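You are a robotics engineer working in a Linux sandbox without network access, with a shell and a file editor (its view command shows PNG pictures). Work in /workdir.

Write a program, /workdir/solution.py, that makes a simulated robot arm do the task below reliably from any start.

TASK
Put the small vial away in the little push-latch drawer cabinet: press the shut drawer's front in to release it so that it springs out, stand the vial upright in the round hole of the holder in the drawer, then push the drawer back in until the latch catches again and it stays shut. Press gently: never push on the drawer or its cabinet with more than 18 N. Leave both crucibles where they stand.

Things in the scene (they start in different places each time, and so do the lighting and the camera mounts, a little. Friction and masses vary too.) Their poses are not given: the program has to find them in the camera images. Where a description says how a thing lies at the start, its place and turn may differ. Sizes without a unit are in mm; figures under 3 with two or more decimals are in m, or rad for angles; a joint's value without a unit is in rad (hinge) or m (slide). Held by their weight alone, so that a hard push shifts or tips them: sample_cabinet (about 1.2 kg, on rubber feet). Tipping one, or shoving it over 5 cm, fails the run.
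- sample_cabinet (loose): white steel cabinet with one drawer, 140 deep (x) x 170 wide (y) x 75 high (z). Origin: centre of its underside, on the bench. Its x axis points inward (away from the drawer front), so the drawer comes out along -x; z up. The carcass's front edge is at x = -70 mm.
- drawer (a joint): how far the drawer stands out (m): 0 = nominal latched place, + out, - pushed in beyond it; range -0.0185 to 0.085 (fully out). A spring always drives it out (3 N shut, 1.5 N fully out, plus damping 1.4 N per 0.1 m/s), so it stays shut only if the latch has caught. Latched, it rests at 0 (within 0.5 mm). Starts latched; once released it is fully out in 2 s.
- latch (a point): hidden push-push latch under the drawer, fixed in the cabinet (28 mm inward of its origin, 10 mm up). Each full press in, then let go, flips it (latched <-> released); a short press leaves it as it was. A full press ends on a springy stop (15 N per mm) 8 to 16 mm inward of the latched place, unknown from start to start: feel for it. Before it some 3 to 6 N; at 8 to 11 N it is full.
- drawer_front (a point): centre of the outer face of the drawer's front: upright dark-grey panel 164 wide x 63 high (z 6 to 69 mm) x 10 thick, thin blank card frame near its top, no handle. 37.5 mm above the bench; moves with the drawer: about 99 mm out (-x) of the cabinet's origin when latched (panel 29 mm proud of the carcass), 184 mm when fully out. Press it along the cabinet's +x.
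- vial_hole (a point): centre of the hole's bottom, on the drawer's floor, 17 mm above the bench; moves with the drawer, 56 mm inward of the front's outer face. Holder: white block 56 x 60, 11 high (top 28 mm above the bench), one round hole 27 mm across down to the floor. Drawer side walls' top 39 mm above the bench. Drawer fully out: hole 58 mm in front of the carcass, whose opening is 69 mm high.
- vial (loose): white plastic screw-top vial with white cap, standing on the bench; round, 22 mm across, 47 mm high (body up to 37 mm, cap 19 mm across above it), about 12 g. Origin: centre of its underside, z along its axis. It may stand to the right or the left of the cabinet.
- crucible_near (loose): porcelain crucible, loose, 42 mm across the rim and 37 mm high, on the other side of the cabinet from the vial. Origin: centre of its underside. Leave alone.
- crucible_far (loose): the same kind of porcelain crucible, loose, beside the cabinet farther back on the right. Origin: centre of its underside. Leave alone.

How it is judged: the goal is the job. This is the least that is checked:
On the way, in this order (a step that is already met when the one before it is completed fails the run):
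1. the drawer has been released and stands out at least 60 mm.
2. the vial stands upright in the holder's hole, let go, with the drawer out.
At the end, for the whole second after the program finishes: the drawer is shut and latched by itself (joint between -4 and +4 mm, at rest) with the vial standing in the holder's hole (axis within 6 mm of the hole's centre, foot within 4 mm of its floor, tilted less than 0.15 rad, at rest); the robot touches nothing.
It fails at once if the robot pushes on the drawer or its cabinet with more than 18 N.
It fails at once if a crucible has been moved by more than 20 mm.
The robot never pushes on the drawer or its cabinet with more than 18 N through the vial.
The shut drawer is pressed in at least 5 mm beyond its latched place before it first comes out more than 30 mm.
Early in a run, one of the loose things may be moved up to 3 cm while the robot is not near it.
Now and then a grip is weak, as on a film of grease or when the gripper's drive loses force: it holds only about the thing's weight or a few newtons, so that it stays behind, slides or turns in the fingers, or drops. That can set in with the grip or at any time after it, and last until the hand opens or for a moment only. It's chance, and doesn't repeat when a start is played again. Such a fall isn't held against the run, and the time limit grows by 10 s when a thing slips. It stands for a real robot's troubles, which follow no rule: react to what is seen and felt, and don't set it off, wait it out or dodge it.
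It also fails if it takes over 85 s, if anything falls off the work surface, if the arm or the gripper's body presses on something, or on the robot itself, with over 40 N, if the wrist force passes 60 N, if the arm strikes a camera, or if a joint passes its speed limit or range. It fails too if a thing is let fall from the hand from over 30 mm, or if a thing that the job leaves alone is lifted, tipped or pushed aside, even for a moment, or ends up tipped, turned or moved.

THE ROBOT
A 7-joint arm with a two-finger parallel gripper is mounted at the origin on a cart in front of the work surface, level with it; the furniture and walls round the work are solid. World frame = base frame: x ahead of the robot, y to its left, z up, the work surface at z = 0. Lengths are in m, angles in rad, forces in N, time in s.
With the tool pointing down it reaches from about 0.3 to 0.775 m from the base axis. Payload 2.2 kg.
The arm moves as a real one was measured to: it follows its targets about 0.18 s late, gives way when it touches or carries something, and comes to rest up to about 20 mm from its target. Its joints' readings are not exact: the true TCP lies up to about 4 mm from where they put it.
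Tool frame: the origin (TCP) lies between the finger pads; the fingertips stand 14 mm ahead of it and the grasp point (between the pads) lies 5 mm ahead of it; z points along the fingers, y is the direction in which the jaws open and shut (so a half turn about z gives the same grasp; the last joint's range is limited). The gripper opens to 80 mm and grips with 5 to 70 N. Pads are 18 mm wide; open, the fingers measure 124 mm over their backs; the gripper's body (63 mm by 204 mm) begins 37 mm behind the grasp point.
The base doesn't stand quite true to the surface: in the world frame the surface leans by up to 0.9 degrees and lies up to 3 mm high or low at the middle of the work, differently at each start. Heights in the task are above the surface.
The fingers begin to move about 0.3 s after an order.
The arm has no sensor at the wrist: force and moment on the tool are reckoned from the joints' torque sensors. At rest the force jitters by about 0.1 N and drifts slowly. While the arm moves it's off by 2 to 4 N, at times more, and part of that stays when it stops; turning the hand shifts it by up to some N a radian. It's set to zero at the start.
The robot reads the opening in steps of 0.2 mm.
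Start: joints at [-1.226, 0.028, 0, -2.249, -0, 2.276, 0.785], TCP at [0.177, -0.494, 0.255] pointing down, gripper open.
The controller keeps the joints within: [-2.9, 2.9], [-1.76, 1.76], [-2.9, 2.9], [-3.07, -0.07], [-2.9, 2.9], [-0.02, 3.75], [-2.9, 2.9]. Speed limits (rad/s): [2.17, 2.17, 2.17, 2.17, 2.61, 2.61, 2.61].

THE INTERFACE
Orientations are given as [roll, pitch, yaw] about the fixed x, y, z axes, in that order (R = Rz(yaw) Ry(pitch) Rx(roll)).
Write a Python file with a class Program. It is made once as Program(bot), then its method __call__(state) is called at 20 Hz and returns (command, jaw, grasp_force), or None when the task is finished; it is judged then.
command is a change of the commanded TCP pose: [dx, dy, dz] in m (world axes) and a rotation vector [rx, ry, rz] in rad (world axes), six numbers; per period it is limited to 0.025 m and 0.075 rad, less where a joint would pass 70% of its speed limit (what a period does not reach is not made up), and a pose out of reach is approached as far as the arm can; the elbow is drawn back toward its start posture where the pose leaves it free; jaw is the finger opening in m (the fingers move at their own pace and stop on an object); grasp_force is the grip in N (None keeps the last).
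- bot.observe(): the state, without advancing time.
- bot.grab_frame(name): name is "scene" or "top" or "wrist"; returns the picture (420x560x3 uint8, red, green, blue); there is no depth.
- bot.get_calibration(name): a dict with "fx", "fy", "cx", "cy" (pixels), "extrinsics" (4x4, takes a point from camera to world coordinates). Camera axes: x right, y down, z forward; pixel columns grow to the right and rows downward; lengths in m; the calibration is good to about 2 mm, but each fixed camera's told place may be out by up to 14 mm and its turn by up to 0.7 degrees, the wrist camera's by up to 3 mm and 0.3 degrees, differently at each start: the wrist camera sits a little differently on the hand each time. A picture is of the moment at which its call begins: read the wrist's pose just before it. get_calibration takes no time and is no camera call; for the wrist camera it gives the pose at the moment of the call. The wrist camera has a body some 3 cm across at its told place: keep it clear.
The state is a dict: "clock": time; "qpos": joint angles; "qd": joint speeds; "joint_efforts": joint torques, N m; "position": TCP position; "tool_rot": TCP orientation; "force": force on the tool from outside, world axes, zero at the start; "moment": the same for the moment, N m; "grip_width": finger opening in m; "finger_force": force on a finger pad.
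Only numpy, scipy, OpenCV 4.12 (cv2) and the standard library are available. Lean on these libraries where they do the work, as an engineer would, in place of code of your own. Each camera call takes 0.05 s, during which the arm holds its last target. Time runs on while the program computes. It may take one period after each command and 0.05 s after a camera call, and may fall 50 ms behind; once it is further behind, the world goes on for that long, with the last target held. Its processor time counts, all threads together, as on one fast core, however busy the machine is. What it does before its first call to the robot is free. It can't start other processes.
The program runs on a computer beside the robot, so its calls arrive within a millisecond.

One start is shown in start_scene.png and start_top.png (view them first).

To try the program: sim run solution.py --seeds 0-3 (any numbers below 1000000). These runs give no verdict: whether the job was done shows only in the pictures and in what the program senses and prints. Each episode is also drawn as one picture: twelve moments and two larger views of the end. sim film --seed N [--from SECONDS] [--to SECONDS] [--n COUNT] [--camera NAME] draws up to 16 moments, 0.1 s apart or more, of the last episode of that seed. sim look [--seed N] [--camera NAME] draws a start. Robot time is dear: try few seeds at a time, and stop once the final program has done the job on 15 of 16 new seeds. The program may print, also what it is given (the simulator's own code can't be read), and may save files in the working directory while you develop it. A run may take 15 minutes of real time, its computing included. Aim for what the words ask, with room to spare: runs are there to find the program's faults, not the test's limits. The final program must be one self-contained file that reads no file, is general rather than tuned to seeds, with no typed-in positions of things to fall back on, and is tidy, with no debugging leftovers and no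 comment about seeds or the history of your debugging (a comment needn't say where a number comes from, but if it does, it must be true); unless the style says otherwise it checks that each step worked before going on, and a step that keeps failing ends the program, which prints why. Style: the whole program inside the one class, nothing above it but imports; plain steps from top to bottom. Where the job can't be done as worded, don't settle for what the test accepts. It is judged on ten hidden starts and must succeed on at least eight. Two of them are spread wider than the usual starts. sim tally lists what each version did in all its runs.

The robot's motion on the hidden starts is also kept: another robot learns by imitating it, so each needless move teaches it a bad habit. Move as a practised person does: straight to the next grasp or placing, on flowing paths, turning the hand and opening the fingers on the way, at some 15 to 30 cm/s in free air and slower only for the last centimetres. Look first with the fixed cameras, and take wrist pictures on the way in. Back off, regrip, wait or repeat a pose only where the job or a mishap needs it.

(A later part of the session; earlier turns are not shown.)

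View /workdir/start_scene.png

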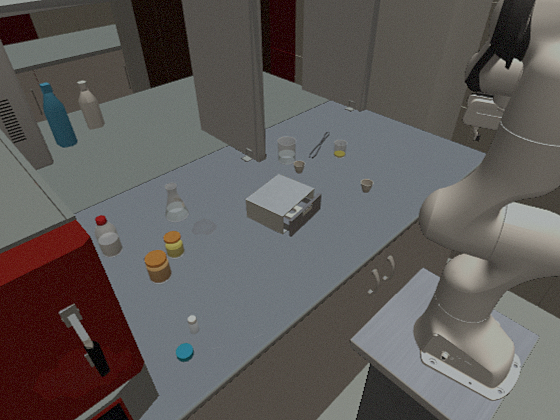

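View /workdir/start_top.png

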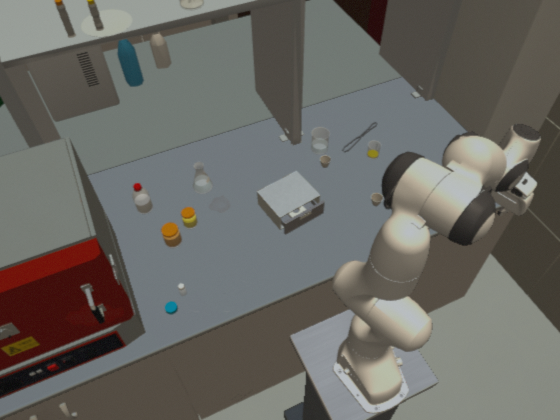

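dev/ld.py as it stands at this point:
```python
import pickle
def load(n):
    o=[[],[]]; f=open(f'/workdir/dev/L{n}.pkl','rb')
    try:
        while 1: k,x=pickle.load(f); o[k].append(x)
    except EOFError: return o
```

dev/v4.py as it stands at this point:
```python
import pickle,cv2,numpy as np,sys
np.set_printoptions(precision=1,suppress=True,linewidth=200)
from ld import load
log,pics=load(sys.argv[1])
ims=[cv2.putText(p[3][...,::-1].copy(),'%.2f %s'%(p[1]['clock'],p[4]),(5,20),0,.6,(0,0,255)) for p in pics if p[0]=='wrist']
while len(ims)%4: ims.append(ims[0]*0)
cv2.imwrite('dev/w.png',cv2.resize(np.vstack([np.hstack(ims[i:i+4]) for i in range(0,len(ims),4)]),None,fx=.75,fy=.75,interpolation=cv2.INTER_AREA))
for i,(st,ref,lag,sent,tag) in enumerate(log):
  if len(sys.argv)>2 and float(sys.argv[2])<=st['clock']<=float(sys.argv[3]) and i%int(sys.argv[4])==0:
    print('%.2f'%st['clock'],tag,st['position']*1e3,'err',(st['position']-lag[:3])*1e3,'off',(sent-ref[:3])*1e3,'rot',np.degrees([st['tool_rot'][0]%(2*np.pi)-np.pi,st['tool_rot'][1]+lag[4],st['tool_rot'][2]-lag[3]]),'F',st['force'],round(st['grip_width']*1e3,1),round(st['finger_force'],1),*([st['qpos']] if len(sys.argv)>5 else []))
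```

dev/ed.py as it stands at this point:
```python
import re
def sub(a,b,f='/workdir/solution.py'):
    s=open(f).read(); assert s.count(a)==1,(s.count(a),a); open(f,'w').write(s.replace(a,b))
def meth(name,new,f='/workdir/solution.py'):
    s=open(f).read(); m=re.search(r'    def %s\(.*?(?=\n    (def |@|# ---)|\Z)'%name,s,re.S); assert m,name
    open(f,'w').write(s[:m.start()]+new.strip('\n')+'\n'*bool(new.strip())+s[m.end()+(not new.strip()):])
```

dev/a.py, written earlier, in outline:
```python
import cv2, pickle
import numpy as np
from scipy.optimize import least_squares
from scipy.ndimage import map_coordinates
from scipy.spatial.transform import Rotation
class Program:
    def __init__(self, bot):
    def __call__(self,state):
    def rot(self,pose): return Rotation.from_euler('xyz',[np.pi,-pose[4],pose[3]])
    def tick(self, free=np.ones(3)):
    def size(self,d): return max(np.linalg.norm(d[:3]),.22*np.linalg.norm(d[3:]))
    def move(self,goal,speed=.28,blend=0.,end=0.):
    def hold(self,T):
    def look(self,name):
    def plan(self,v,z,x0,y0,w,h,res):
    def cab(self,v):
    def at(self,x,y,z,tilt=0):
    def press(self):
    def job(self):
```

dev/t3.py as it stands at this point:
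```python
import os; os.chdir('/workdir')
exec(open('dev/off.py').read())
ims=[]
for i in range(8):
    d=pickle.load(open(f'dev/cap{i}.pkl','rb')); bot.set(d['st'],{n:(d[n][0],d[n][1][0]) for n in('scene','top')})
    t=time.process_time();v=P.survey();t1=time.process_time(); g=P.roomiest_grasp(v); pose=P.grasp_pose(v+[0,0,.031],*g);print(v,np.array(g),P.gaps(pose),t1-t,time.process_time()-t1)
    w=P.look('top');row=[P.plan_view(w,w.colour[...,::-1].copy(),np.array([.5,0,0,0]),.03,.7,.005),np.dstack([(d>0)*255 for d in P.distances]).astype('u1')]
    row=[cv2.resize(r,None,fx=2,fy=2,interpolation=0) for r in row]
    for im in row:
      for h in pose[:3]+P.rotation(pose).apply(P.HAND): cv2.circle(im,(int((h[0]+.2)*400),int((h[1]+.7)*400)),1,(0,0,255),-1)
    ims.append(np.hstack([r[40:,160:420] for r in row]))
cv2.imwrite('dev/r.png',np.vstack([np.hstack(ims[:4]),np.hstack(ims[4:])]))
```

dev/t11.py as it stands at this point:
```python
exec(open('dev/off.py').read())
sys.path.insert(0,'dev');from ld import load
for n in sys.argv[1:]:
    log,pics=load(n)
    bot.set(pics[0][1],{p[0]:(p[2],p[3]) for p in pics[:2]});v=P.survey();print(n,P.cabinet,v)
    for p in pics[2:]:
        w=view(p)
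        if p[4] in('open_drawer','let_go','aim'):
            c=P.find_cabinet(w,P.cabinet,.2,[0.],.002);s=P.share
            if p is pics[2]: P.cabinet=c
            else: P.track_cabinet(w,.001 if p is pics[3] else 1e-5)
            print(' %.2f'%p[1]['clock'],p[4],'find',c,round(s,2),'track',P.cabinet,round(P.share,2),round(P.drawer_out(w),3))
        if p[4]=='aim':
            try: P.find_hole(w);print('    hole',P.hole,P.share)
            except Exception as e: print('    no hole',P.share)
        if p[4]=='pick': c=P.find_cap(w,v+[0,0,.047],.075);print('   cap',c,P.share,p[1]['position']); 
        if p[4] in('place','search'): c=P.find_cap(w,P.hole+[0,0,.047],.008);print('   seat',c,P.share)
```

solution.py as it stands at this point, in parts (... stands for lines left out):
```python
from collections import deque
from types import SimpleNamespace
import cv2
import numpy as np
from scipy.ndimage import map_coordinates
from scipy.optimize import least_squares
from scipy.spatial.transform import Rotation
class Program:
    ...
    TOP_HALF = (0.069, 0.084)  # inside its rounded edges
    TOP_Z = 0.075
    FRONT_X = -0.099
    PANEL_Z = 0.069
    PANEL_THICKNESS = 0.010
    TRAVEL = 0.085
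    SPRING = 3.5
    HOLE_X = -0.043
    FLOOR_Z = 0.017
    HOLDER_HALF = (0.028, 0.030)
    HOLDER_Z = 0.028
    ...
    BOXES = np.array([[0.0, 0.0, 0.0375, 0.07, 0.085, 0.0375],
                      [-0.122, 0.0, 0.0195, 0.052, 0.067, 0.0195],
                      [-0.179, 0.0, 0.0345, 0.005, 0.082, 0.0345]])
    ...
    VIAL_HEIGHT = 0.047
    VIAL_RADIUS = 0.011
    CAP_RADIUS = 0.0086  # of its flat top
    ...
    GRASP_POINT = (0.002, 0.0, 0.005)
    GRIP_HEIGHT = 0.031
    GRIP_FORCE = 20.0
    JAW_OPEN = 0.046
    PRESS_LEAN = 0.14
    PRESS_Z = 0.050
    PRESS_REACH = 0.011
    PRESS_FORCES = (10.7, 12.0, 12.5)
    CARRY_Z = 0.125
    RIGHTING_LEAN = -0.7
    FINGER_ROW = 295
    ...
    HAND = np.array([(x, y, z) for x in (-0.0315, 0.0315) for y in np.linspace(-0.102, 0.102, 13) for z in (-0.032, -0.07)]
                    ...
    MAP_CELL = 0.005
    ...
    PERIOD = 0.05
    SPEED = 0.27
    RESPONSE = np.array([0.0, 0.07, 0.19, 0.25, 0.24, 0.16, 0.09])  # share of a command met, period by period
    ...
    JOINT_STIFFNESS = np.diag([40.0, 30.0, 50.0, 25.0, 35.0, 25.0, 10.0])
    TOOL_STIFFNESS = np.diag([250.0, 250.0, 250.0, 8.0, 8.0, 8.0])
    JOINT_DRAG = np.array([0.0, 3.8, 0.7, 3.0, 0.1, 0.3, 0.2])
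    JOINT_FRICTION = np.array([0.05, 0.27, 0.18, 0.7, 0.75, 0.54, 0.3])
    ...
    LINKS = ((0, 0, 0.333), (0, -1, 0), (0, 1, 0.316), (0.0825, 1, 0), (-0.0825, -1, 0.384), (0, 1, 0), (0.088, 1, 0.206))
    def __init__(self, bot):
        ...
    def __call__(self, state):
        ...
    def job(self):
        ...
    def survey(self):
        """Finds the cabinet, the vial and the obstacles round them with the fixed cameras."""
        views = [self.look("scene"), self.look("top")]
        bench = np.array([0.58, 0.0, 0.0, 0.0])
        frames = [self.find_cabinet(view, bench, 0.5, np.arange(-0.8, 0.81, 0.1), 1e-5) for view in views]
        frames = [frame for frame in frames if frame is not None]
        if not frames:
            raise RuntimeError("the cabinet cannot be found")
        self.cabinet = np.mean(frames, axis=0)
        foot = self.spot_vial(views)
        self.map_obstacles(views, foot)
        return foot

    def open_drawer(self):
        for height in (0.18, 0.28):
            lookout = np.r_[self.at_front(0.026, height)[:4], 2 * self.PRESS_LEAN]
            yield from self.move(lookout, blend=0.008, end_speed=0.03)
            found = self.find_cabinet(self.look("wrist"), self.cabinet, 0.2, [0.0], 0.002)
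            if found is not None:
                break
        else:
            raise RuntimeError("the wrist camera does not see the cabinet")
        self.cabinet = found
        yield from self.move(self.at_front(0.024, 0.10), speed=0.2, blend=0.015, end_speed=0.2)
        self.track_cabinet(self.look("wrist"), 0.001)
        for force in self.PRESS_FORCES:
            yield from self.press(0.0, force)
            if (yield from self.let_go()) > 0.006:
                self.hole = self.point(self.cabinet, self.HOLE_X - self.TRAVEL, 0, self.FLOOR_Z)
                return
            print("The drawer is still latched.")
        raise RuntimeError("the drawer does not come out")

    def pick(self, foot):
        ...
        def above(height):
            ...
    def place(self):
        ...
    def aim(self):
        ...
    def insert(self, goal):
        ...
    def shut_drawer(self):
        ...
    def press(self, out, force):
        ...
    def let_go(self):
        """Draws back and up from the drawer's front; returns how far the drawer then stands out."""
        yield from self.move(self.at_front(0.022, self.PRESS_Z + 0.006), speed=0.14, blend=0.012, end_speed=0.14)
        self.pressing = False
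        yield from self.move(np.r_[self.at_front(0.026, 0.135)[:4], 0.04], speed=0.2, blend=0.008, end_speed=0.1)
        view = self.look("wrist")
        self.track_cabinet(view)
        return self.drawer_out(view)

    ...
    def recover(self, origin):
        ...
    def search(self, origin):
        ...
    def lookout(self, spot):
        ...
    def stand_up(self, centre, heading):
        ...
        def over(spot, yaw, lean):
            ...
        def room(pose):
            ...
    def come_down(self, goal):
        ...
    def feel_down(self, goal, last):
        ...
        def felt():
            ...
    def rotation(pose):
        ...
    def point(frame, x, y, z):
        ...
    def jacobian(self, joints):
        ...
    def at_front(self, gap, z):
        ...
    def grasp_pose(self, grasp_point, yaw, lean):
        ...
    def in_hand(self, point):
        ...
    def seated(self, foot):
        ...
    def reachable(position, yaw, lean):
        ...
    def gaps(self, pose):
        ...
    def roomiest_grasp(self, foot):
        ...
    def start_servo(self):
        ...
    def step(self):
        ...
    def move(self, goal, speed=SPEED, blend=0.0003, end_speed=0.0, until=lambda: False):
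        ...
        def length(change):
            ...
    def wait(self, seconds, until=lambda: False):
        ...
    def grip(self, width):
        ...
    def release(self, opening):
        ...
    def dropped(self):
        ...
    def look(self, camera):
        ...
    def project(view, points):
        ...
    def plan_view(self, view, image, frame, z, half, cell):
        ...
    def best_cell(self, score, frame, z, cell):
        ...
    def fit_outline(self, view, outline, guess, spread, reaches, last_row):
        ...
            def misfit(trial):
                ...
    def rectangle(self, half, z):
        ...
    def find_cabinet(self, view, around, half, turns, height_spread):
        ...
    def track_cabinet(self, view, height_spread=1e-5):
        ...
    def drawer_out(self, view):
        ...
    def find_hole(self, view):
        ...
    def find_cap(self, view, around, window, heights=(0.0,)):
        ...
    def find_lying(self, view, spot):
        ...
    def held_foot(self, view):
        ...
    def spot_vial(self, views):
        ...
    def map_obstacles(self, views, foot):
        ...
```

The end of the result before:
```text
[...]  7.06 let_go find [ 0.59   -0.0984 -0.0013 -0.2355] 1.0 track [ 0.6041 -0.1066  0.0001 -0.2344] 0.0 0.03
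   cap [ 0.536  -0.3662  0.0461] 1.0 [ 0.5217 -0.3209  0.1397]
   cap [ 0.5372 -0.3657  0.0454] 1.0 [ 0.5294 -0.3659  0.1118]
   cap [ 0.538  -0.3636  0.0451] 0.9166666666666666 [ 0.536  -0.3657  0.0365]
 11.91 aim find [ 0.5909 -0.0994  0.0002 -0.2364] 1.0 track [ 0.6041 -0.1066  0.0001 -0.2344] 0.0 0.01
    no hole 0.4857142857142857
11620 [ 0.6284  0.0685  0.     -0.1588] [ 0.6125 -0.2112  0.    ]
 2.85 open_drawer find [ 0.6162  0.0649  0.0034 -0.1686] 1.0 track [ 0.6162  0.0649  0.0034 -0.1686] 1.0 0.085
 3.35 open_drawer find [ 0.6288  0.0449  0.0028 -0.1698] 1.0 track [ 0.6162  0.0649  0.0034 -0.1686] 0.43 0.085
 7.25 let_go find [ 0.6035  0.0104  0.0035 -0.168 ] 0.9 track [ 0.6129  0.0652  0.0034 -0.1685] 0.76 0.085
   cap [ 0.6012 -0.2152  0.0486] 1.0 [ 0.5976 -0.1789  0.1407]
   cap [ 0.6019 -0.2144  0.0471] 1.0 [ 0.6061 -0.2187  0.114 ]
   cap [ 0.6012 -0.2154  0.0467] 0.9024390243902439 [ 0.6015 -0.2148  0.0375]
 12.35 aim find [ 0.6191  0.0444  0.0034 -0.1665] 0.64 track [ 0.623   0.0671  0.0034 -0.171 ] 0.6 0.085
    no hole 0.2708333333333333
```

```bash
cd /workdir; cat > dev/t12.py <<'E'
exec(open('dev/off.py').read())
sys.path.insert(0,'dev');from ld import load
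from scipy.spatial.transform import Rotation as R
log,pics=load('12996')
def T(st):
    M=np.eye(4);M[:3,:3]=R.from_euler('xyz',st['tool_rot']).as_matrix();M[:3,3]=st['position'];return M
c=pics[3][2];X=np.linalg.inv(T(pics[3][1]))@c['extrinsics']
def back(E,u,v,z):
    d=E[:3,:3]@np.array([(u-c['cx'])/c['fx'],(v-c['cy'])/c['fy'],1]);return E[:3,3]+d*(z-E[2,3])/d[2]
im=cv2.imread('pics/part_3_10.png')
ts=np.array([l[0]['clock'] for l in log]);a=np.array([np.cos(-.2344),np.sin(-.2344),0])
for i in range(16):
    t=4.3+.2*i;f=im[i//4*225:i//4*225+225,i%4*300:i%4*300+300,1].astype(float)
    col=f[:,145:155].mean(1);r=np.argmax(col[20:]<170)+20
    l=log[np.argmin(abs(ts-t))][0]
    p=back(T(l)@X,280,r*420/225,.075);print(round(t,2),l['clock'],r,l['position'],(p-[.6041,-.1066,0])@a)
for k,(u,v) in((2,(57,141)),(3,(500-420,151)),(4,(872-840,139))):
    print(pics[k][1]['clock'],back(pics[k][2]['extrinsics'],u*4/3,v*4/3,0))
E
python3 dev/t12.py;  sim film --seed 10 --from 6.4 --to 7.2 --n 9 --camera scene
```

```text
4.3 4.3083 128 [ 0.5005 -0.0827  0.0552] -0.07013578433751161
4.5 4.5083 133 [ 0.5025 -0.0832  0.0552] -0.06975463425795787
4.7 4.7083 141 [ 0.5051 -0.0838  0.0552] -0.06987038775793569
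4.9 4.9083 148 [ 0.5079 -0.0844  0.0552] -0.06955210957359442
5.1 5.1083 153 [ 0.5097 -0.0849  0.0552] -0.06940592777750246
5.3 5.3083 159 [ 0.5119 -0.0854  0.0551] -0.06930178544573816
5.5 5.5083 160 [ 0.5121 -0.0855  0.0552] -0.06925400262504106
5.7 5.7083 161 [ 0.5123 -0.0856  0.0553] -0.06931789607879103
5.9 5.9083 161 [ 0.5125 -0.0857  0.0554] -0.06904660791964688
6.1 6.1083 162 [ 0.5127 -0.0858  0.0554] -0.06916017275193402
6.3 6.3083 162 [ 0.5127 -0.0858  0.0555] -0.06899206461627036
6.5 6.5083 156 [ 0.5103 -0.0852  0.0553] -0.06932684819859239
6.7 6.7083 111 [ 0.4942 -0.0813  0.0553] -0.0703811773912275
6.9 6.9083 55 [ 0.4746 -0.0774  0.0712] -0.0713841175663644
7.1 7.0583 96 [ 0.4719 -0.0759  0.1005] -0.09480790154884
7.3 7.3083 94 [ 0.4729 -0.0764  0.1447] -0.10138170388627189
2.2583 [0.524  0.0207 0.    ]
2.7583 [0.5223 0.0209 0.    ]
7.0583 [0.5223 0.0197 0.    ]
picture: /workdir/pics/part_4_10.png
```

```bash
cd /workdir; python3 dev/t11.py 14356; python3 dev/v4.py 14356 0 0 1; cat > dev/t13.py <<'E'
exec(open('dev/off.py').read())
sys.path.insert(0,'dev');from ld import load
for n in sys.argv[1:]:
    log,pics=load(n)
    f=[l[0]['finger_force'] for l in log if l[4].startswith('open_drawer/press')]
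    g=[l[0]['finger_force'] for l in log if l[4] in('open_drawer/move','open_drawer')]
    print(n,'free max %.2f'%max(g[-25:]),np.round(f[:30],1))
    print('    ',[(p[4],int(np.percentile(p[3][:295,:,1],97)),int(np.median(p[3][:295,:,1]))) for p in pics[2:]])
E
python3 dev/t13.py 13114 12457 12996 14356 11839 11620 13407 13157
```

View /workdir/dev/w.png

```text
14356 [ 0.638  -0.0579  0.     -0.2845] [ 0.5325 -0.3712  0.    ]
 2.52 open_drawer find [ 0.654  -0.0646  0.0008 -0.3021] 0.9 track [ 0.654  -0.0646  0.0008 -0.3021] 0.9 0.013
 3.02 open_drawer find [ 0.6526 -0.0659 -0.0034 -0.3079] 0.95 track [ 0.6526 -0.0659 -0.0034 -0.3078] 0.95 0.01
 7.32 let_go find [ 0.6417 -0.1001 -0.0039 -0.3086] 0.83 track [ 0.6514 -0.0695 -0.0034 -0.3094] 1.0 0.015
   cap [ 0.5495 -0.4016  0.0595] 0.8125 [ 0.5307 -0.3291  0.1405]
   cap [ 0.5511 -0.4034  0.0531] 0.9583333333333334 [ 0.5382 -0.3861  0.12  ]
   cap [ 0.5486 -0.4019  0.0456] 0.75 [ 0.55   -0.4027  0.0446]
 12.67 aim find [ 0.6529 -0.0681 -0.0062 -0.3131] 0.74 track [ 0.6533 -0.0678 -0.0034 -0.3122] 0.85 0.085
    hole [ 0.5324 -0.0266  0.0123] 0.8854166666666666
 13.02 aim find [ 0.6522 -0.0697 -0.005  -0.3111] 0.97 track [ 0.6523 -0.0695 -0.0047 -0.3108] 0.97 0.085
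    hole [ 0.5312 -0.0301  0.0125] 1.0
 13.42 aim find [ 0.658  -0.0506 -0.0048 -0.3117] 0.76 track [ 0.652  -0.0694 -0.0045 -0.3108] 0.95 0.085
    hole [ 0.5312 -0.0293  0.0128] 1.0
   seat None 0.6041666666666666
   seat [ 0.5318 -0.0347  0.0612] 1.0
 21.62 let_go find [ 0.6382 -0.0652 -0.0044 -0.3103] 0.62 track [ 0.6519 -0.0694 -0.0042 -0.3083] 0.93 0.001
0.00 open_drawer/move [ 177.  -492.7  253.1] err [0. 0. 0.] off [-1.3  4.4 -0.4] rot [0.  0.2 0. ] F [0. 0. 0.] 80.6 0.0
13114 free max 0.00 [0.  0.  0.  0.  0.  0.  0.  0.  0.  0.  0.  0.  0.  0.  0.  0.  0.  0.  0.  0.  0.  1.  1.6 1.6 1.7 1.7 1.8 1.8 1.8 1.8]
     [('open_drawer', 161, 127), ('open_drawer', 159, 125), ('let_go', 193, 135), ('pick', 133, 129), ('pick', 133, 129), ('pick', 134, 130), ('search', 133, 129), ('pick', 133, 129), ('pick', 133, 129), ('pick', 134, 130), ('aim', 188, 137), ('aim', 190, 145), ('aim', 179, 135), ('place', 172, 132), ('let_go', 166, 133)]
12457 free max 0.00 [0.  0.  0.  0.  0.  0.  0.  0.  0.  0.  0.  0.  0.  0.  0.  0.  0.  0.  0.  0.  0.  0.  1.5 1.7 1.7 1.7 1.7 1.7 1.8 1.8]
     [('open_drawer', 167, 130), ('open_drawer', 162, 126), ('let_go', 192, 136), ('pick', 137, 133), ('pick', 136, 132), ('pick', 136, 132), ('aim', 182, 136), ('aim', 190, 143), ('aim', 181, 136), ('place', 173, 142), ('let_go', 170, 133)]
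12996 free max 0.00 [0.  0.  0.  0.  0.  0.  0.  0.  0.  0.  0.  0.  0.  0.  0.  0.  0.  0.  0.  0.  0.  0.  1.7 1.7 1.7 1.7 1.7 1.7 1.7 1.8]
     [('open_drawer', 165, 117), ('open_drawer', 160, 112), ('let_go', 168, 125), ('pick', 123, 118), ('pick', 122, 118), ('pick', 123, 119), ('aim', 151, 112)]
14356 free max 0.00 [0.  0.  0.  0.  0.  0.  0.  0.  0.  0.  0.  0.  0.  0.  0.  0.  0.  0.  0.  0.  0.  0.  0.  1.6 1.7 1.7 1.7 1.7 1.7 1.7]
     [('open_drawer', 174, 126), ('open_drawer', 171, 122), ('let_go', 175, 128), ('pick', 132, 127), ('pick', 132, 127), ('pick', 131, 127), ('aim', 162, 128), ('aim', 172, 138), ('aim', 161, 130), ('place', 156, 142), ('search', 174, 124), ('let_go', 173, 124)]
11839 free max 0.00 [0.  0.  0.  0.  0.  0.  0.  0.  0.  0.  0.  0.  0.  0.  0.  0.  0.  0.  0.  0.  0.  0.7 1.7 1.7 1.8 1.8 1.8 1.8 1.8 1.8]
     [('open_drawer', 158, 115), ('open_drawer', 156, 113), ('let_go', 180, 125), ('pick', 125, 120), ('pick', 126, 120), ('pick', 125, 116), ('aim', 146, 132), ('aim', 160, 124), ('aim', 160, 123), ('place', 155, 129), ('let_go', 165, 122)]
11620 free max 0.00 [0. 0. 0. 0. 0. 0. 0. 0. 0. 0. 0. 0. 0. 0. 0. 0. 0. 0. 0. 0. 0. 0. 0. 0. 0. 0. 0. 0. 0. 0.]
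     [('open_drawer', 155, 121), ('open_drawer', 158, 125), ('let_go', 162, 128), ('pick', 132, 128), ('pick', 132, 128), ('pick', 132, 128), ('aim', 165, 131)]
13407 free max 0.00 [0.  0.  0.  0.  0.  0.  0.  0.  0.  0.  0.  0.  0.  0.  0.  0.  0.  0.  0.  0.  0.  0.  1.5 1.7 1.5 1.7 1.8 1.8 1.8 1.8]
     [('open_drawer', 157, 118), ('open_drawer', 157, 119), ('let_go', 184, 132), ('pick', 127, 123), ('pick', 128, 123), ('pick', 128, 124), ('place', 183, 137), ('place', 184, 140), ('place', 159, 125), ('let_go', 165, 128)]
13157 free max 0.00 [0.  0.  0.  0.  0.  0.  0.  0.  0.  0.  0.  0.  0.  0.  0.  0.  0.  0.  0.  0.  0.  0.  1.6 1.6 1.7 1.7 1.7 1.7 1.8 1.8]
     [('open_drawer', 173, 127), ('open_drawer', 165, 123), ('let_go', 193, 135), ('pick', 148, 130), ('pick', 164, 130), ('pick', 135, 131), ('search', 176, 132), ('search', 139, 134), ('search', 134, 130), ('pick', 134, 130), ('pick', 134, 130), ('pick', 135, 131), ('place', 172, 133), ('place', 185, 144), ('place', 166, 135), ('let_go', 172, 133)]
```

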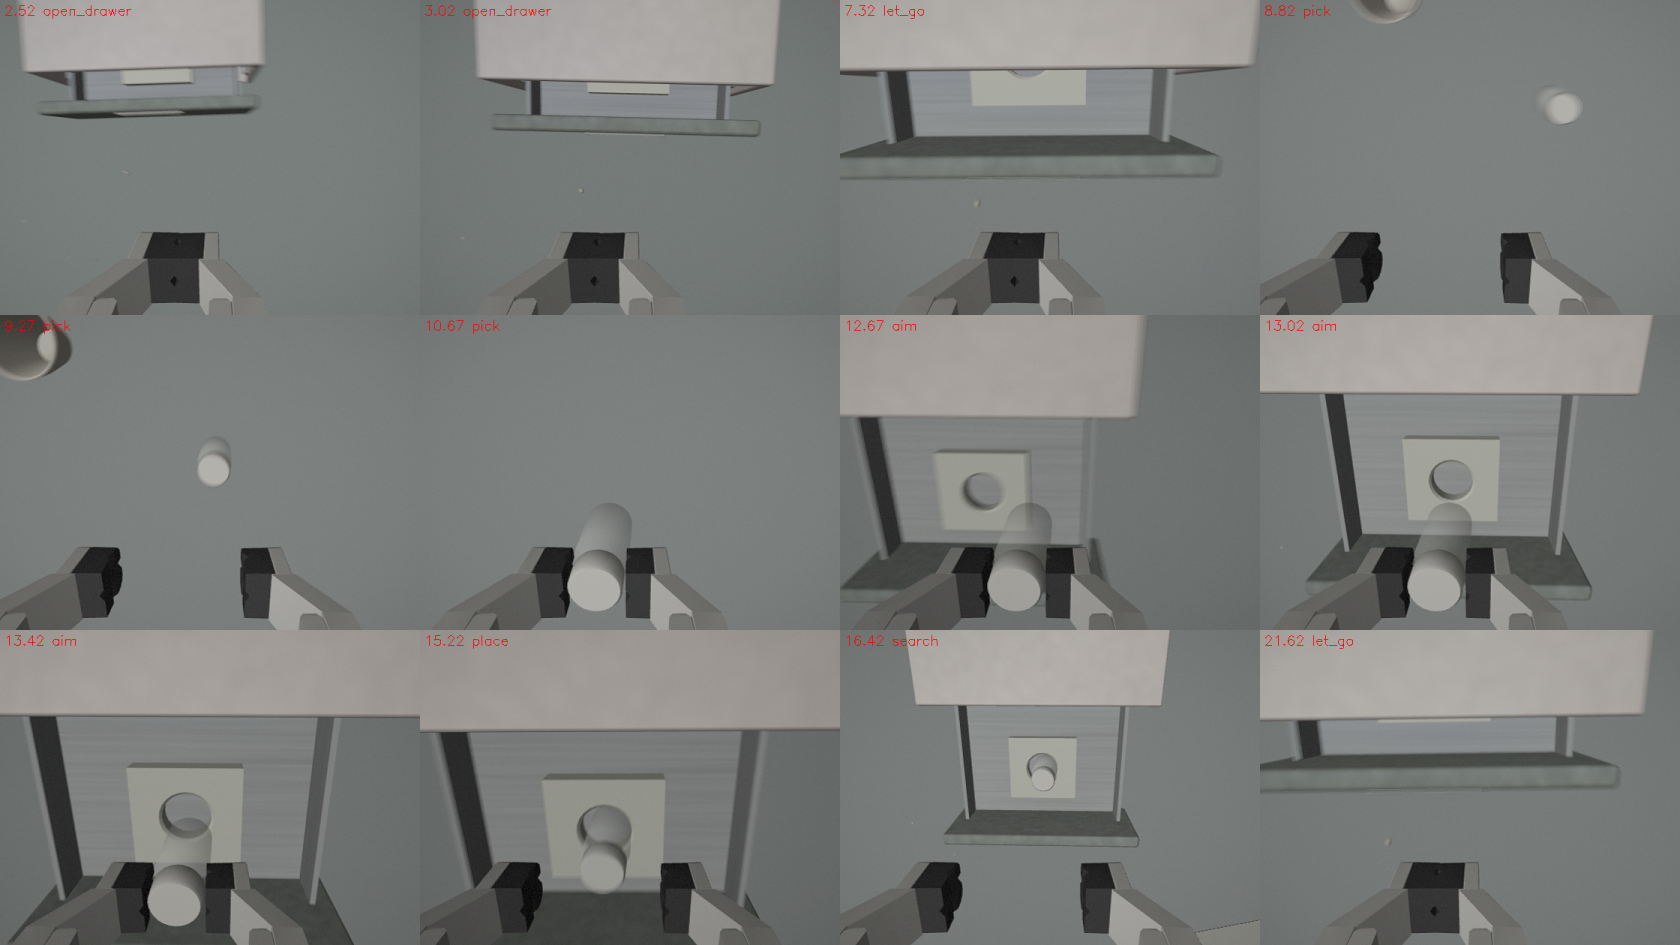

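```bash
cd /workdir; cp solution.py dev/keep/s_before_track.py 2>/dev/null || (ls -la dev/keep); cat dev/cap.py | head -30; cat dev/ld.py
cat > dev/e9.py <<'E'
from ed import *
meth('find_cabinet','''
    def find_cabinet(self, view, around, window, cell, turns=(0.0,), height_spread=1e-5):
        """Searches for the cabinet's top, a plain rectangle brighter than its surroundings; returns its frame or None."""
        deep, wide = (round(side / cell) for side in self.TOP_HALF)
        margin, found = wide + 8, []
        for turn in turns:
            frame = around + [0, 0, 0, turn]
            plan = self.plan_view(view, view.green[:view.last_row], frame, self.TOP_Z, window + margin * cell, cell)
            shade = cv2.GaussianBlur(cv2.log(plan + 1), (3, 3), 0)
            seen = cv2.erode((plan > 0).astype(np.float32), np.ones((7, 7)))
            rise_x, rise_y = (np.clip(cv2.Sobel(shade, -1, *axis) / 0.4, -1, 1) * seen for axis in ((1, 0), (0, 1)))
            along = cv2.boxFilter(rise_x, -1, (1, 2 * wide + 1), normalize=False)
            across = cv2.boxFilter(rise_y, -1, (2 * deep + 1, 1), normalize=False)
            marks = cv2.boxFilter(np.maximum(cv2.magnitude(rise_x, rise_y) - 0.4, 0), -1, (2 * deep - 7, 2 * wide - 7),
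                                  normalize=False)
            score = (np.roll(along, deep, 1) - np.roll(along, -deep, 1) + np.roll(across, wide, 0)
                     - np.roll(across, -wide, 0) - 0.5 * marks)[margin:-margin, margin:-margin]
            away = np.abs(np.linspace(-2, 2, len(score), dtype=np.float32))  # settles ties where the sides are out of sight
            best, place = self.best_cell(score - away - away[:, None], frame, 0.0, cell)
            found.append((best, *place, frame[3]))
        frame, share = self.fit_outline(view, self.rectangle(self.TOP_HALF, self.TOP_Z), np.array(max(found)[1:]),
                                        [0.01, 0.01, height_spread, 0.1], (3 * cell, 0.003, 0.0015), view.last_row)
        return frame if share > 0.6 else None
''')
meth('track_cabinet','''
    def track_cabinet(self, view, window=0.04, height_spread=1e-5):
        """Brings the cabinet's frame up to date from a wrist picture; False if the cabinet is not seen."""
        frame = self.find_cabinet(view, self.cabinet, window, 0.002, height_spread=height_spread)
        if frame is not None:
            self.cabinet = frame
        return frame is not None
''')
sub("self.find_cabinet(view, bench, 0.5, np.arange(-0.8, 0.81, 0.1), 1e-5)","self.find_cabinet(view, bench, 0.36, 0.004, np.arange(-0.8, 0.81, 0.1))")
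E
cd dev; python3 e9.py; cd ..
cat > dev/t14.py <<'E'
exec(open('dev/off.py').read())
sys.path.insert(0,'dev');from ld import load
rng=np.random.default_rng(0)
for n in sys.argv[1:]:
    log,pics=load(n)
    bot.set(pics[0][1],{p[0]:(p[2],p[3]) for p in pics[:2]})
    t=time.time();fs=[P.find_cabinet(P.look(c),np.array([.58,0,0,0]),.36,.004,np.arange(-.8,.81,.1)) for c in('scene','top')];print(n,fs,round(time.time()-t,3))
    P.survey()
    for p in pics[2:]:
        w=view(p)
        if p[4] in('open_drawer','let_go','aim'):
            t=time.time();ok=P.track_cabinet(w,.08 if p is pics[2] else .04,.002 if p[4]=='open_drawer' else 1e-5);t=time.time()-t;s=P.share
            c=P.cabinet.copy();e=[]
            for a in np.arange(8)*np.pi/4:
                f=P.find_cabinet(w,c+[.033*np.cos(a),.033*np.sin(a),0,0],.04,.002)
                e.append(-1 if f is None else round(1000*np.linalg.norm((f-c)[:2])))
            print(' %.2f'%p[1]['clock'],p[4],ok,c,round(s,2),round(t,3),e)
E
python3 dev/t14.py 13114 12457 12996 14356 11839 11620 13407 13157 9535 10752 11571 9651 14560
```

```text
import numpy as np, cv2, pickle, time, os
class Program:
    def __init__(s,bot):
        s.bot=bot
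    def __call__(s,st):
        d={'st':st}
        for n in ('scene','top','wrist'):
            d[n]=(s.bot.get_calibration(n),[s.bot.grab_frame(n) for _ in range(2)])
        i=0
        while os.path.exists(f'/workdir/dev/cap{i}.pkl'): i+=1
        pickle.dump(d,open(f'/workdir/dev/cap{i}.pkl','wb'))
        print(i)
        if i==0:
            print(st)
            for n in ('scene','top','wrist'): print(n,d[n][0])
        return None
import pickle
def load(n):
    o=[[],[]]; f=open(f'/workdir/dev/L{n}.pkl','rb')
    try:
        while 1: k,x=pickle.load(f); o[k].append(x)
    except EOFError: return o
13114 [array([ 0.5452, -0.0116,  0.    ,  0.1576]), array([ 0.5338, -0.0107,  0.    ,  0.1535])] 0.058
 2.31 open_drawer True [ 0.5323 -0.0002  0.0012  0.1496] 1.0 0.01 [0, 0, 0, 0, 0, 0, 0, 0]
 2.81 open_drawer True [0.5311 0.0004 0.0004 0.1467] 1.0 0.009 [0, 0, 0, 0, 0, 0, 0, 0]
 7.06 let_go True [ 0.5312 -0.0007  0.0004  0.1452] 0.96 0.008 [5, 2, 5, 3, 5, 19, 28, 28]
 16.51 aim True [ 0.5323 -0.0015  0.0004  0.1442] 0.95 0.01 [0, 0, 0, 0, 0, 0, 0, 0]
 16.86 aim True [ 0.5313 -0.0019  0.0004  0.1453] 1.0 0.011 [0, 0, 0, 0, 0, 0, 0, 0]
 17.26 aim True [ 0.5313 -0.0011  0.0004  0.1436] 1.0 0.01 [4, 14, 15, 15, 6, 19, 47, 46]
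 24.11 let_go True [ 0.531  -0.0009  0.0004  0.1465] 1.0 0.009 [0, 0, 0, 0, 0, 0, 0, 0]
12457 [array([ 0.6389,  0.0041, -0.    ,  0.1636]), array([ 0.6647, -0.0083,  0.    ,  0.1527])] 0.05
 2.52 open_drawer True [ 0.6534 -0.0124  0.0011  0.1464] 0.9 0.01 [0, 0, 0, 0, 0, 0, 0, 0]
 3.02 open_drawer True [ 0.6523 -0.0124 -0.0002  0.1416] 1.0 0.009 [0, 0, 0, 0, 0, 0, 0, 0]
 7.42 let_go True [ 0.6528 -0.0143 -0.0002  0.1392] 0.91 0.008 [5, 0, 0, 0, 4, 32, 31, 31]
 13.68 aim True [ 0.6518 -0.0149 -0.0002  0.1396] 0.97 0.009 [0, 0, 0, 0, 0, 0, 0, 0]
 13.97 aim True [ 0.6528 -0.0154 -0.0002  0.1392] 1.0 0.008 [0, 0, 0, 0, 0, 0, 0, 0]
 14.43 aim True [ 0.6527 -0.0149 -0.0002  0.1397] 1.0 0.01 [4, 18, 17, 19, 5, 19, 32, 26]
 21.43 let_go True [ 0.6526 -0.014  -0.0002  0.1422] 1.0 0.01 [0, 0, 0, 0, 0, 0, 0, 0]
12996 [array([ 0.6045, -0.1038,  0.    , -0.229 ]), array([ 0.5942, -0.1015, -0.    , -0.2226])] 0.047
 2.26 open_drawer True [ 0.605  -0.108   0.0008 -0.2344] 1.0 0.009 [0, 0, 0, 0, 0, 0, 0, 0]
 2.76 open_drawer True [ 0.6041 -0.1066  0.0001 -0.2341] 1.0 0.009 [0, 0, 0, 0, 0, 0, 0, 0]
 7.06 let_go True [ 0.5902 -0.0975  0.0001 -0.2335] 1.0 0.009 [0, 0, 0, 0, 0, 0, 0, 0]
 11.91 aim True [ 0.5908 -0.0995  0.0001 -0.2364] 1.0 0.008 [0, 0, 0, 0, 0, 0, 0, 0]
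14356 [array([ 0.6438, -0.0582,  0.    , -0.2879]), array([ 0.6323, -0.0577, -0.    , -0.281 ])] 0.043
 2.52 open_drawer True [ 0.6533 -0.0655  0.0025 -0.3021] 0.92 0.011 [0, 0, 0, 0, 0, 0, 0, 0]
 3.02 open_drawer True [ 0.6527 -0.0641  0.     -0.3076] 0.82 0.009 [0, 0, 0, 0, 0, 0, 0, 0]
 7.32 let_go True [ 0.6524 -0.0658  0.     -0.3098] 0.96 0.009 [0, 1, 1, 5, 10, 29, 30, 15]
 12.67 aim True [ 0.6541 -0.0671  0.     -0.3114] 0.73 0.009 [1, 0, 1, 1, 1, 0, 1, 1]
 13.02 aim True [ 0.6533 -0.067   0.     -0.3107] 0.96 0.009 [0, 0, 0, 0, 0, 0, 0, 0]
 13.42 aim True [ 0.6532 -0.0666  0.     -0.3116] 0.95 0.008 [11, 12, 12, 9, 10, 29, 31, 14]
 21.62 let_go True [ 0.6525 -0.067   0.     -0.3081] 0.96 0.008 [0, 0, 0, 0, 0, 0, 0, 0]
11839 [array([ 0.5694, -0.0194,  0.    , -0.2149]), array([ 0.5653, -0.011 ,  0.    , -0.2043])] 0.048
 2.51 open_drawer True [ 0.5703 -0.018   0.0051 -0.2168] 1.0 0.01 [0, 0, 0, 0, 0, 0, 0, 0]
 2.96 open_drawer True [ 0.5693 -0.017   0.0045 -0.2183] 1.0 0.009 [0, 0, 0, 0, 0, 0, 0, 0]
 6.56 let_go True [ 0.5695 -0.0181  0.0045 -0.2198] 1.0 0.008 [0, 0, 0, 0, 7, 24, 26, 18]
 11.51 aim True [ 0.5689 -0.0162  0.0045 -0.2171] 1.0 0.008 [0, 0, 0, 0, 0, 0, 0, 0]
 11.81 aim True [ 0.569  -0.0165  0.0045 -0.2162] 0.95 0.009 [0, 0, 0, 0, 0, 0, 0, 0]
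 12.26 aim True [ 0.5685 -0.0164  0.0045 -0.2165] 1.0 0.008 [7, 6, 8, 6, 31, 32, 30, 18]
 18.71 let_go True [ 0.5707 -0.0134  0.0045 -0.214 ] 0.88 0.008 [1, 5, 5, 5, 4, 29, 27, 5]
11620 [array([ 0.613 ,  0.0648,  0.    , -0.1579]), array([ 0.6435,  0.0726,  0.    , -0.1535])] 0.05
 2.85 open_drawer True [ 0.6162  0.0649  0.0035 -0.1687] 1.0 0.009 [0, 0, 0, 0, 0, 0, 0, 0]
 3.35 open_drawer True [ 0.6288  0.0448  0.0028 -0.1699] 1.0 0.007 [0, 0, 0, 0, 0, 0, 0, 0]
 7.25 let_go False [ 0.6288  0.0448  0.0028 -0.1699] 0.0 0.001 [-1, -1, -1, -1, 27, -1, 43, -1]
 12.35 aim True [ 0.6306  0.0418  0.0028 -0.171 ] 1.0 0.009 [0, 0, 0, 0, 0, 0, 0, 0]
13407 [array([ 0.5816,  0.09  , -0.    , -0.2551]), array([ 0.6162,  0.0674,  0.    , -0.2546])] 0.05
 2.85 open_drawer True [ 0.6073  0.0947  0.0013 -0.2712] 1.0 0.009 [0, 0, 0, 0, 0, 0, 0, 0]
 3.30 open_drawer True [ 0.6058  0.0947  0.0008 -0.2728] 1.0 0.008 [0, 0, 0, 0, 0, 0, 0, 0]
 7.40 let_go True [ 0.6051  0.0932  0.0008 -0.2717] 1.0 0.009 [6, 0, 5, 5, 8, 18, 19, 5]
 21.30 let_go True [ 0.6054  0.0934  0.0008 -0.2723] 0.96 0.009 [0, 0, 0, 0, 0, 0, 0, 0]
13157 [array([ 0.6022, -0.133 ,  0.    ,  0.037 ]), array([ 0.6045, -0.1519,  0.    ,  0.0389])] 0.051
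 2.05 open_drawer True [ 0.6    -0.1445 -0.0002  0.0243] 1.0 0.009 [0, 0, 0, 0, 0, 0, 0, 0]
 2.55 open_drawer True [ 0.6    -0.1433 -0.0006  0.0248] 1.0 0.008 [0, 0, 0, 0, 0, 0, 0, 0]
 6.70 let_go True [ 0.6    -0.1436 -0.0006  0.0244] 1.0 0.009 [0, 0, 0, 0, 0, 22, 27, 23]
 51.92 let_go True [ 0.6002 -0.1435 -0.0006  0.0244] 1.0 0.01 [0, 0, 0, 0, 0, 0, 0, 0]
9535 [array([ 0.5661,  0.1103, -0.    ,  0.273 ]), array([ 0.549 ,  0.1217, -0.    ,  0.2637])] 0.047
 2.60 open_drawer True [0.567  0.1009 0.0013 0.2449] 1.0 0.009 [0, 0, 0, 0, 0, 0, 0, 0]
 3.10 open_drawer True [0.566  0.1018 0.0011 0.2457] 1.0 0.008 [0, 0, 0, 0, 0, 0, 0, 0]
 6.95 let_go True [0.5649 0.1077 0.0011 0.2464] 0.84 0.008 [8, 3, 0, 5, 0, 17, 36, 28]
 20.90 let_go True [0.565  0.1079 0.0011 0.2466] 0.81 0.01 [0, 1, 2, 2, 2, 17, 34, 28]
 27.40 let_go True [0.5647 0.1082 0.0011 0.2461] 0.84 0.008 [8, 1, 0, 3, 0, 17, 32, 32]
 33.60 let_go True [0.5648 0.1083 0.0011 0.2479] 0.7 0.009 [8, -1, 2, 3, 2, 17, -1, -1]
10752 [array([ 0.6835,  0.0031,  0.    , -0.2669]), array([ 0.66  ,  0.0046, -0.    , -0.261 ])] 0.053
 2.75 open_drawer True [ 0.687  -0.0012  0.0019 -0.2731] 1.0 0.009 [0, 0, 0, 0, 0, 0, 0, 0]
 3.25 open_drawer True [ 0.6863 -0.0006  0.0013 -0.2737] 1.0 0.008 [0, 0, 0, 0, 0, 0, 0, 0]
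 7.45 let_go True [ 0.6874  0.0035  0.0013 -0.2729] 0.88 0.01 [1, 5, 0, 5, 1, 29, 30, 16]
 52.55 let_go True [ 0.6864 -0.0015  0.0013 -0.2749] 0.78 0.01 [0, 0, 0, 0, 0, 0, 0, 0]
11571 [array([ 0.669 , -0.0197,  0.    , -0.1321]), array([ 0.6511, -0.0284, -0.    , -0.1466])] 0.053
 2.60 open_drawer True [ 0.6651 -0.0273  0.001  -0.1583] 1.0 0.009 [0, 0, 0, 0, 0, 0, 0, 0]
 3.10 open_drawer True [ 0.6645 -0.0262 -0.0001 -0.1575] 1.0 0.008 [0, 0, 0, 0, 0, 0, 0, 0]
 7.10 let_go True [ 0.6643 -0.0266 -0.0001 -0.1572] 1.0 0.01 [0, 0, 0, 0, 0, 27, 0, 19]
 28.70 let_go True [ 0.6646 -0.0269 -0.0001 -0.157 ] 1.0 0.01 [0, 0, 0, 0, 0, 0, 0, 0]
9651 [array([ 0.7033, -0.0619,  0.    , -0.0879]), array([ 0.6893, -0.0681,  0.    , -0.0803])] 0.05
 2.55 open_drawer True [ 0.682  -0.0724  0.0047 -0.0994] 1.0 0.011 [0, 0, 0, 0, 0, 0, 0, 0]
 3.05 open_drawer True [ 0.6816 -0.0719  0.0043 -0.0999] 1.0 0.008 [0, 0, 0, 0, 0, 0, 0, 0]
 7.55 let_go True [ 0.6817 -0.0736  0.0043 -0.1023] 1.0 0.009 [3, 6, 3, 3, 3, 26, 27, 21]
 45.84 let_go True [ 0.6818 -0.0733  0.0043 -0.0999] 1.0 0.01 [0, 0, 0, 0, 0, 0, 0, 0]
14560 [array([ 0.5387,  0.0714, -0.    , -0.1799]), array([ 0.5625,  0.0683,  0.    , -0.1645])] 0.051
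 2.65 open_drawer True [ 0.579   0.0766  0.     -0.1903] 0.84 0.01 [0, 0, 0, 0, 0, 0, 0, 0]
 3.10 open_drawer True [ 0.5767  0.0721 -0.0001 -0.1905] 0.83 0.009 [0, 0, 0, 2, 0, 0, 0, 0]
 6.70 let_go True [ 0.5764  0.0708 -0.0001 -0.1878] 1.0 0.009 [0, 0, 0, 0, 0, 0, 0, 0]
 18.40 let_go True [ 0.5766  0.0713 -0.0001 -0.1864] 1.0 0.01 [0, 0, 0, 0, 0, 0, 0, 0]
```

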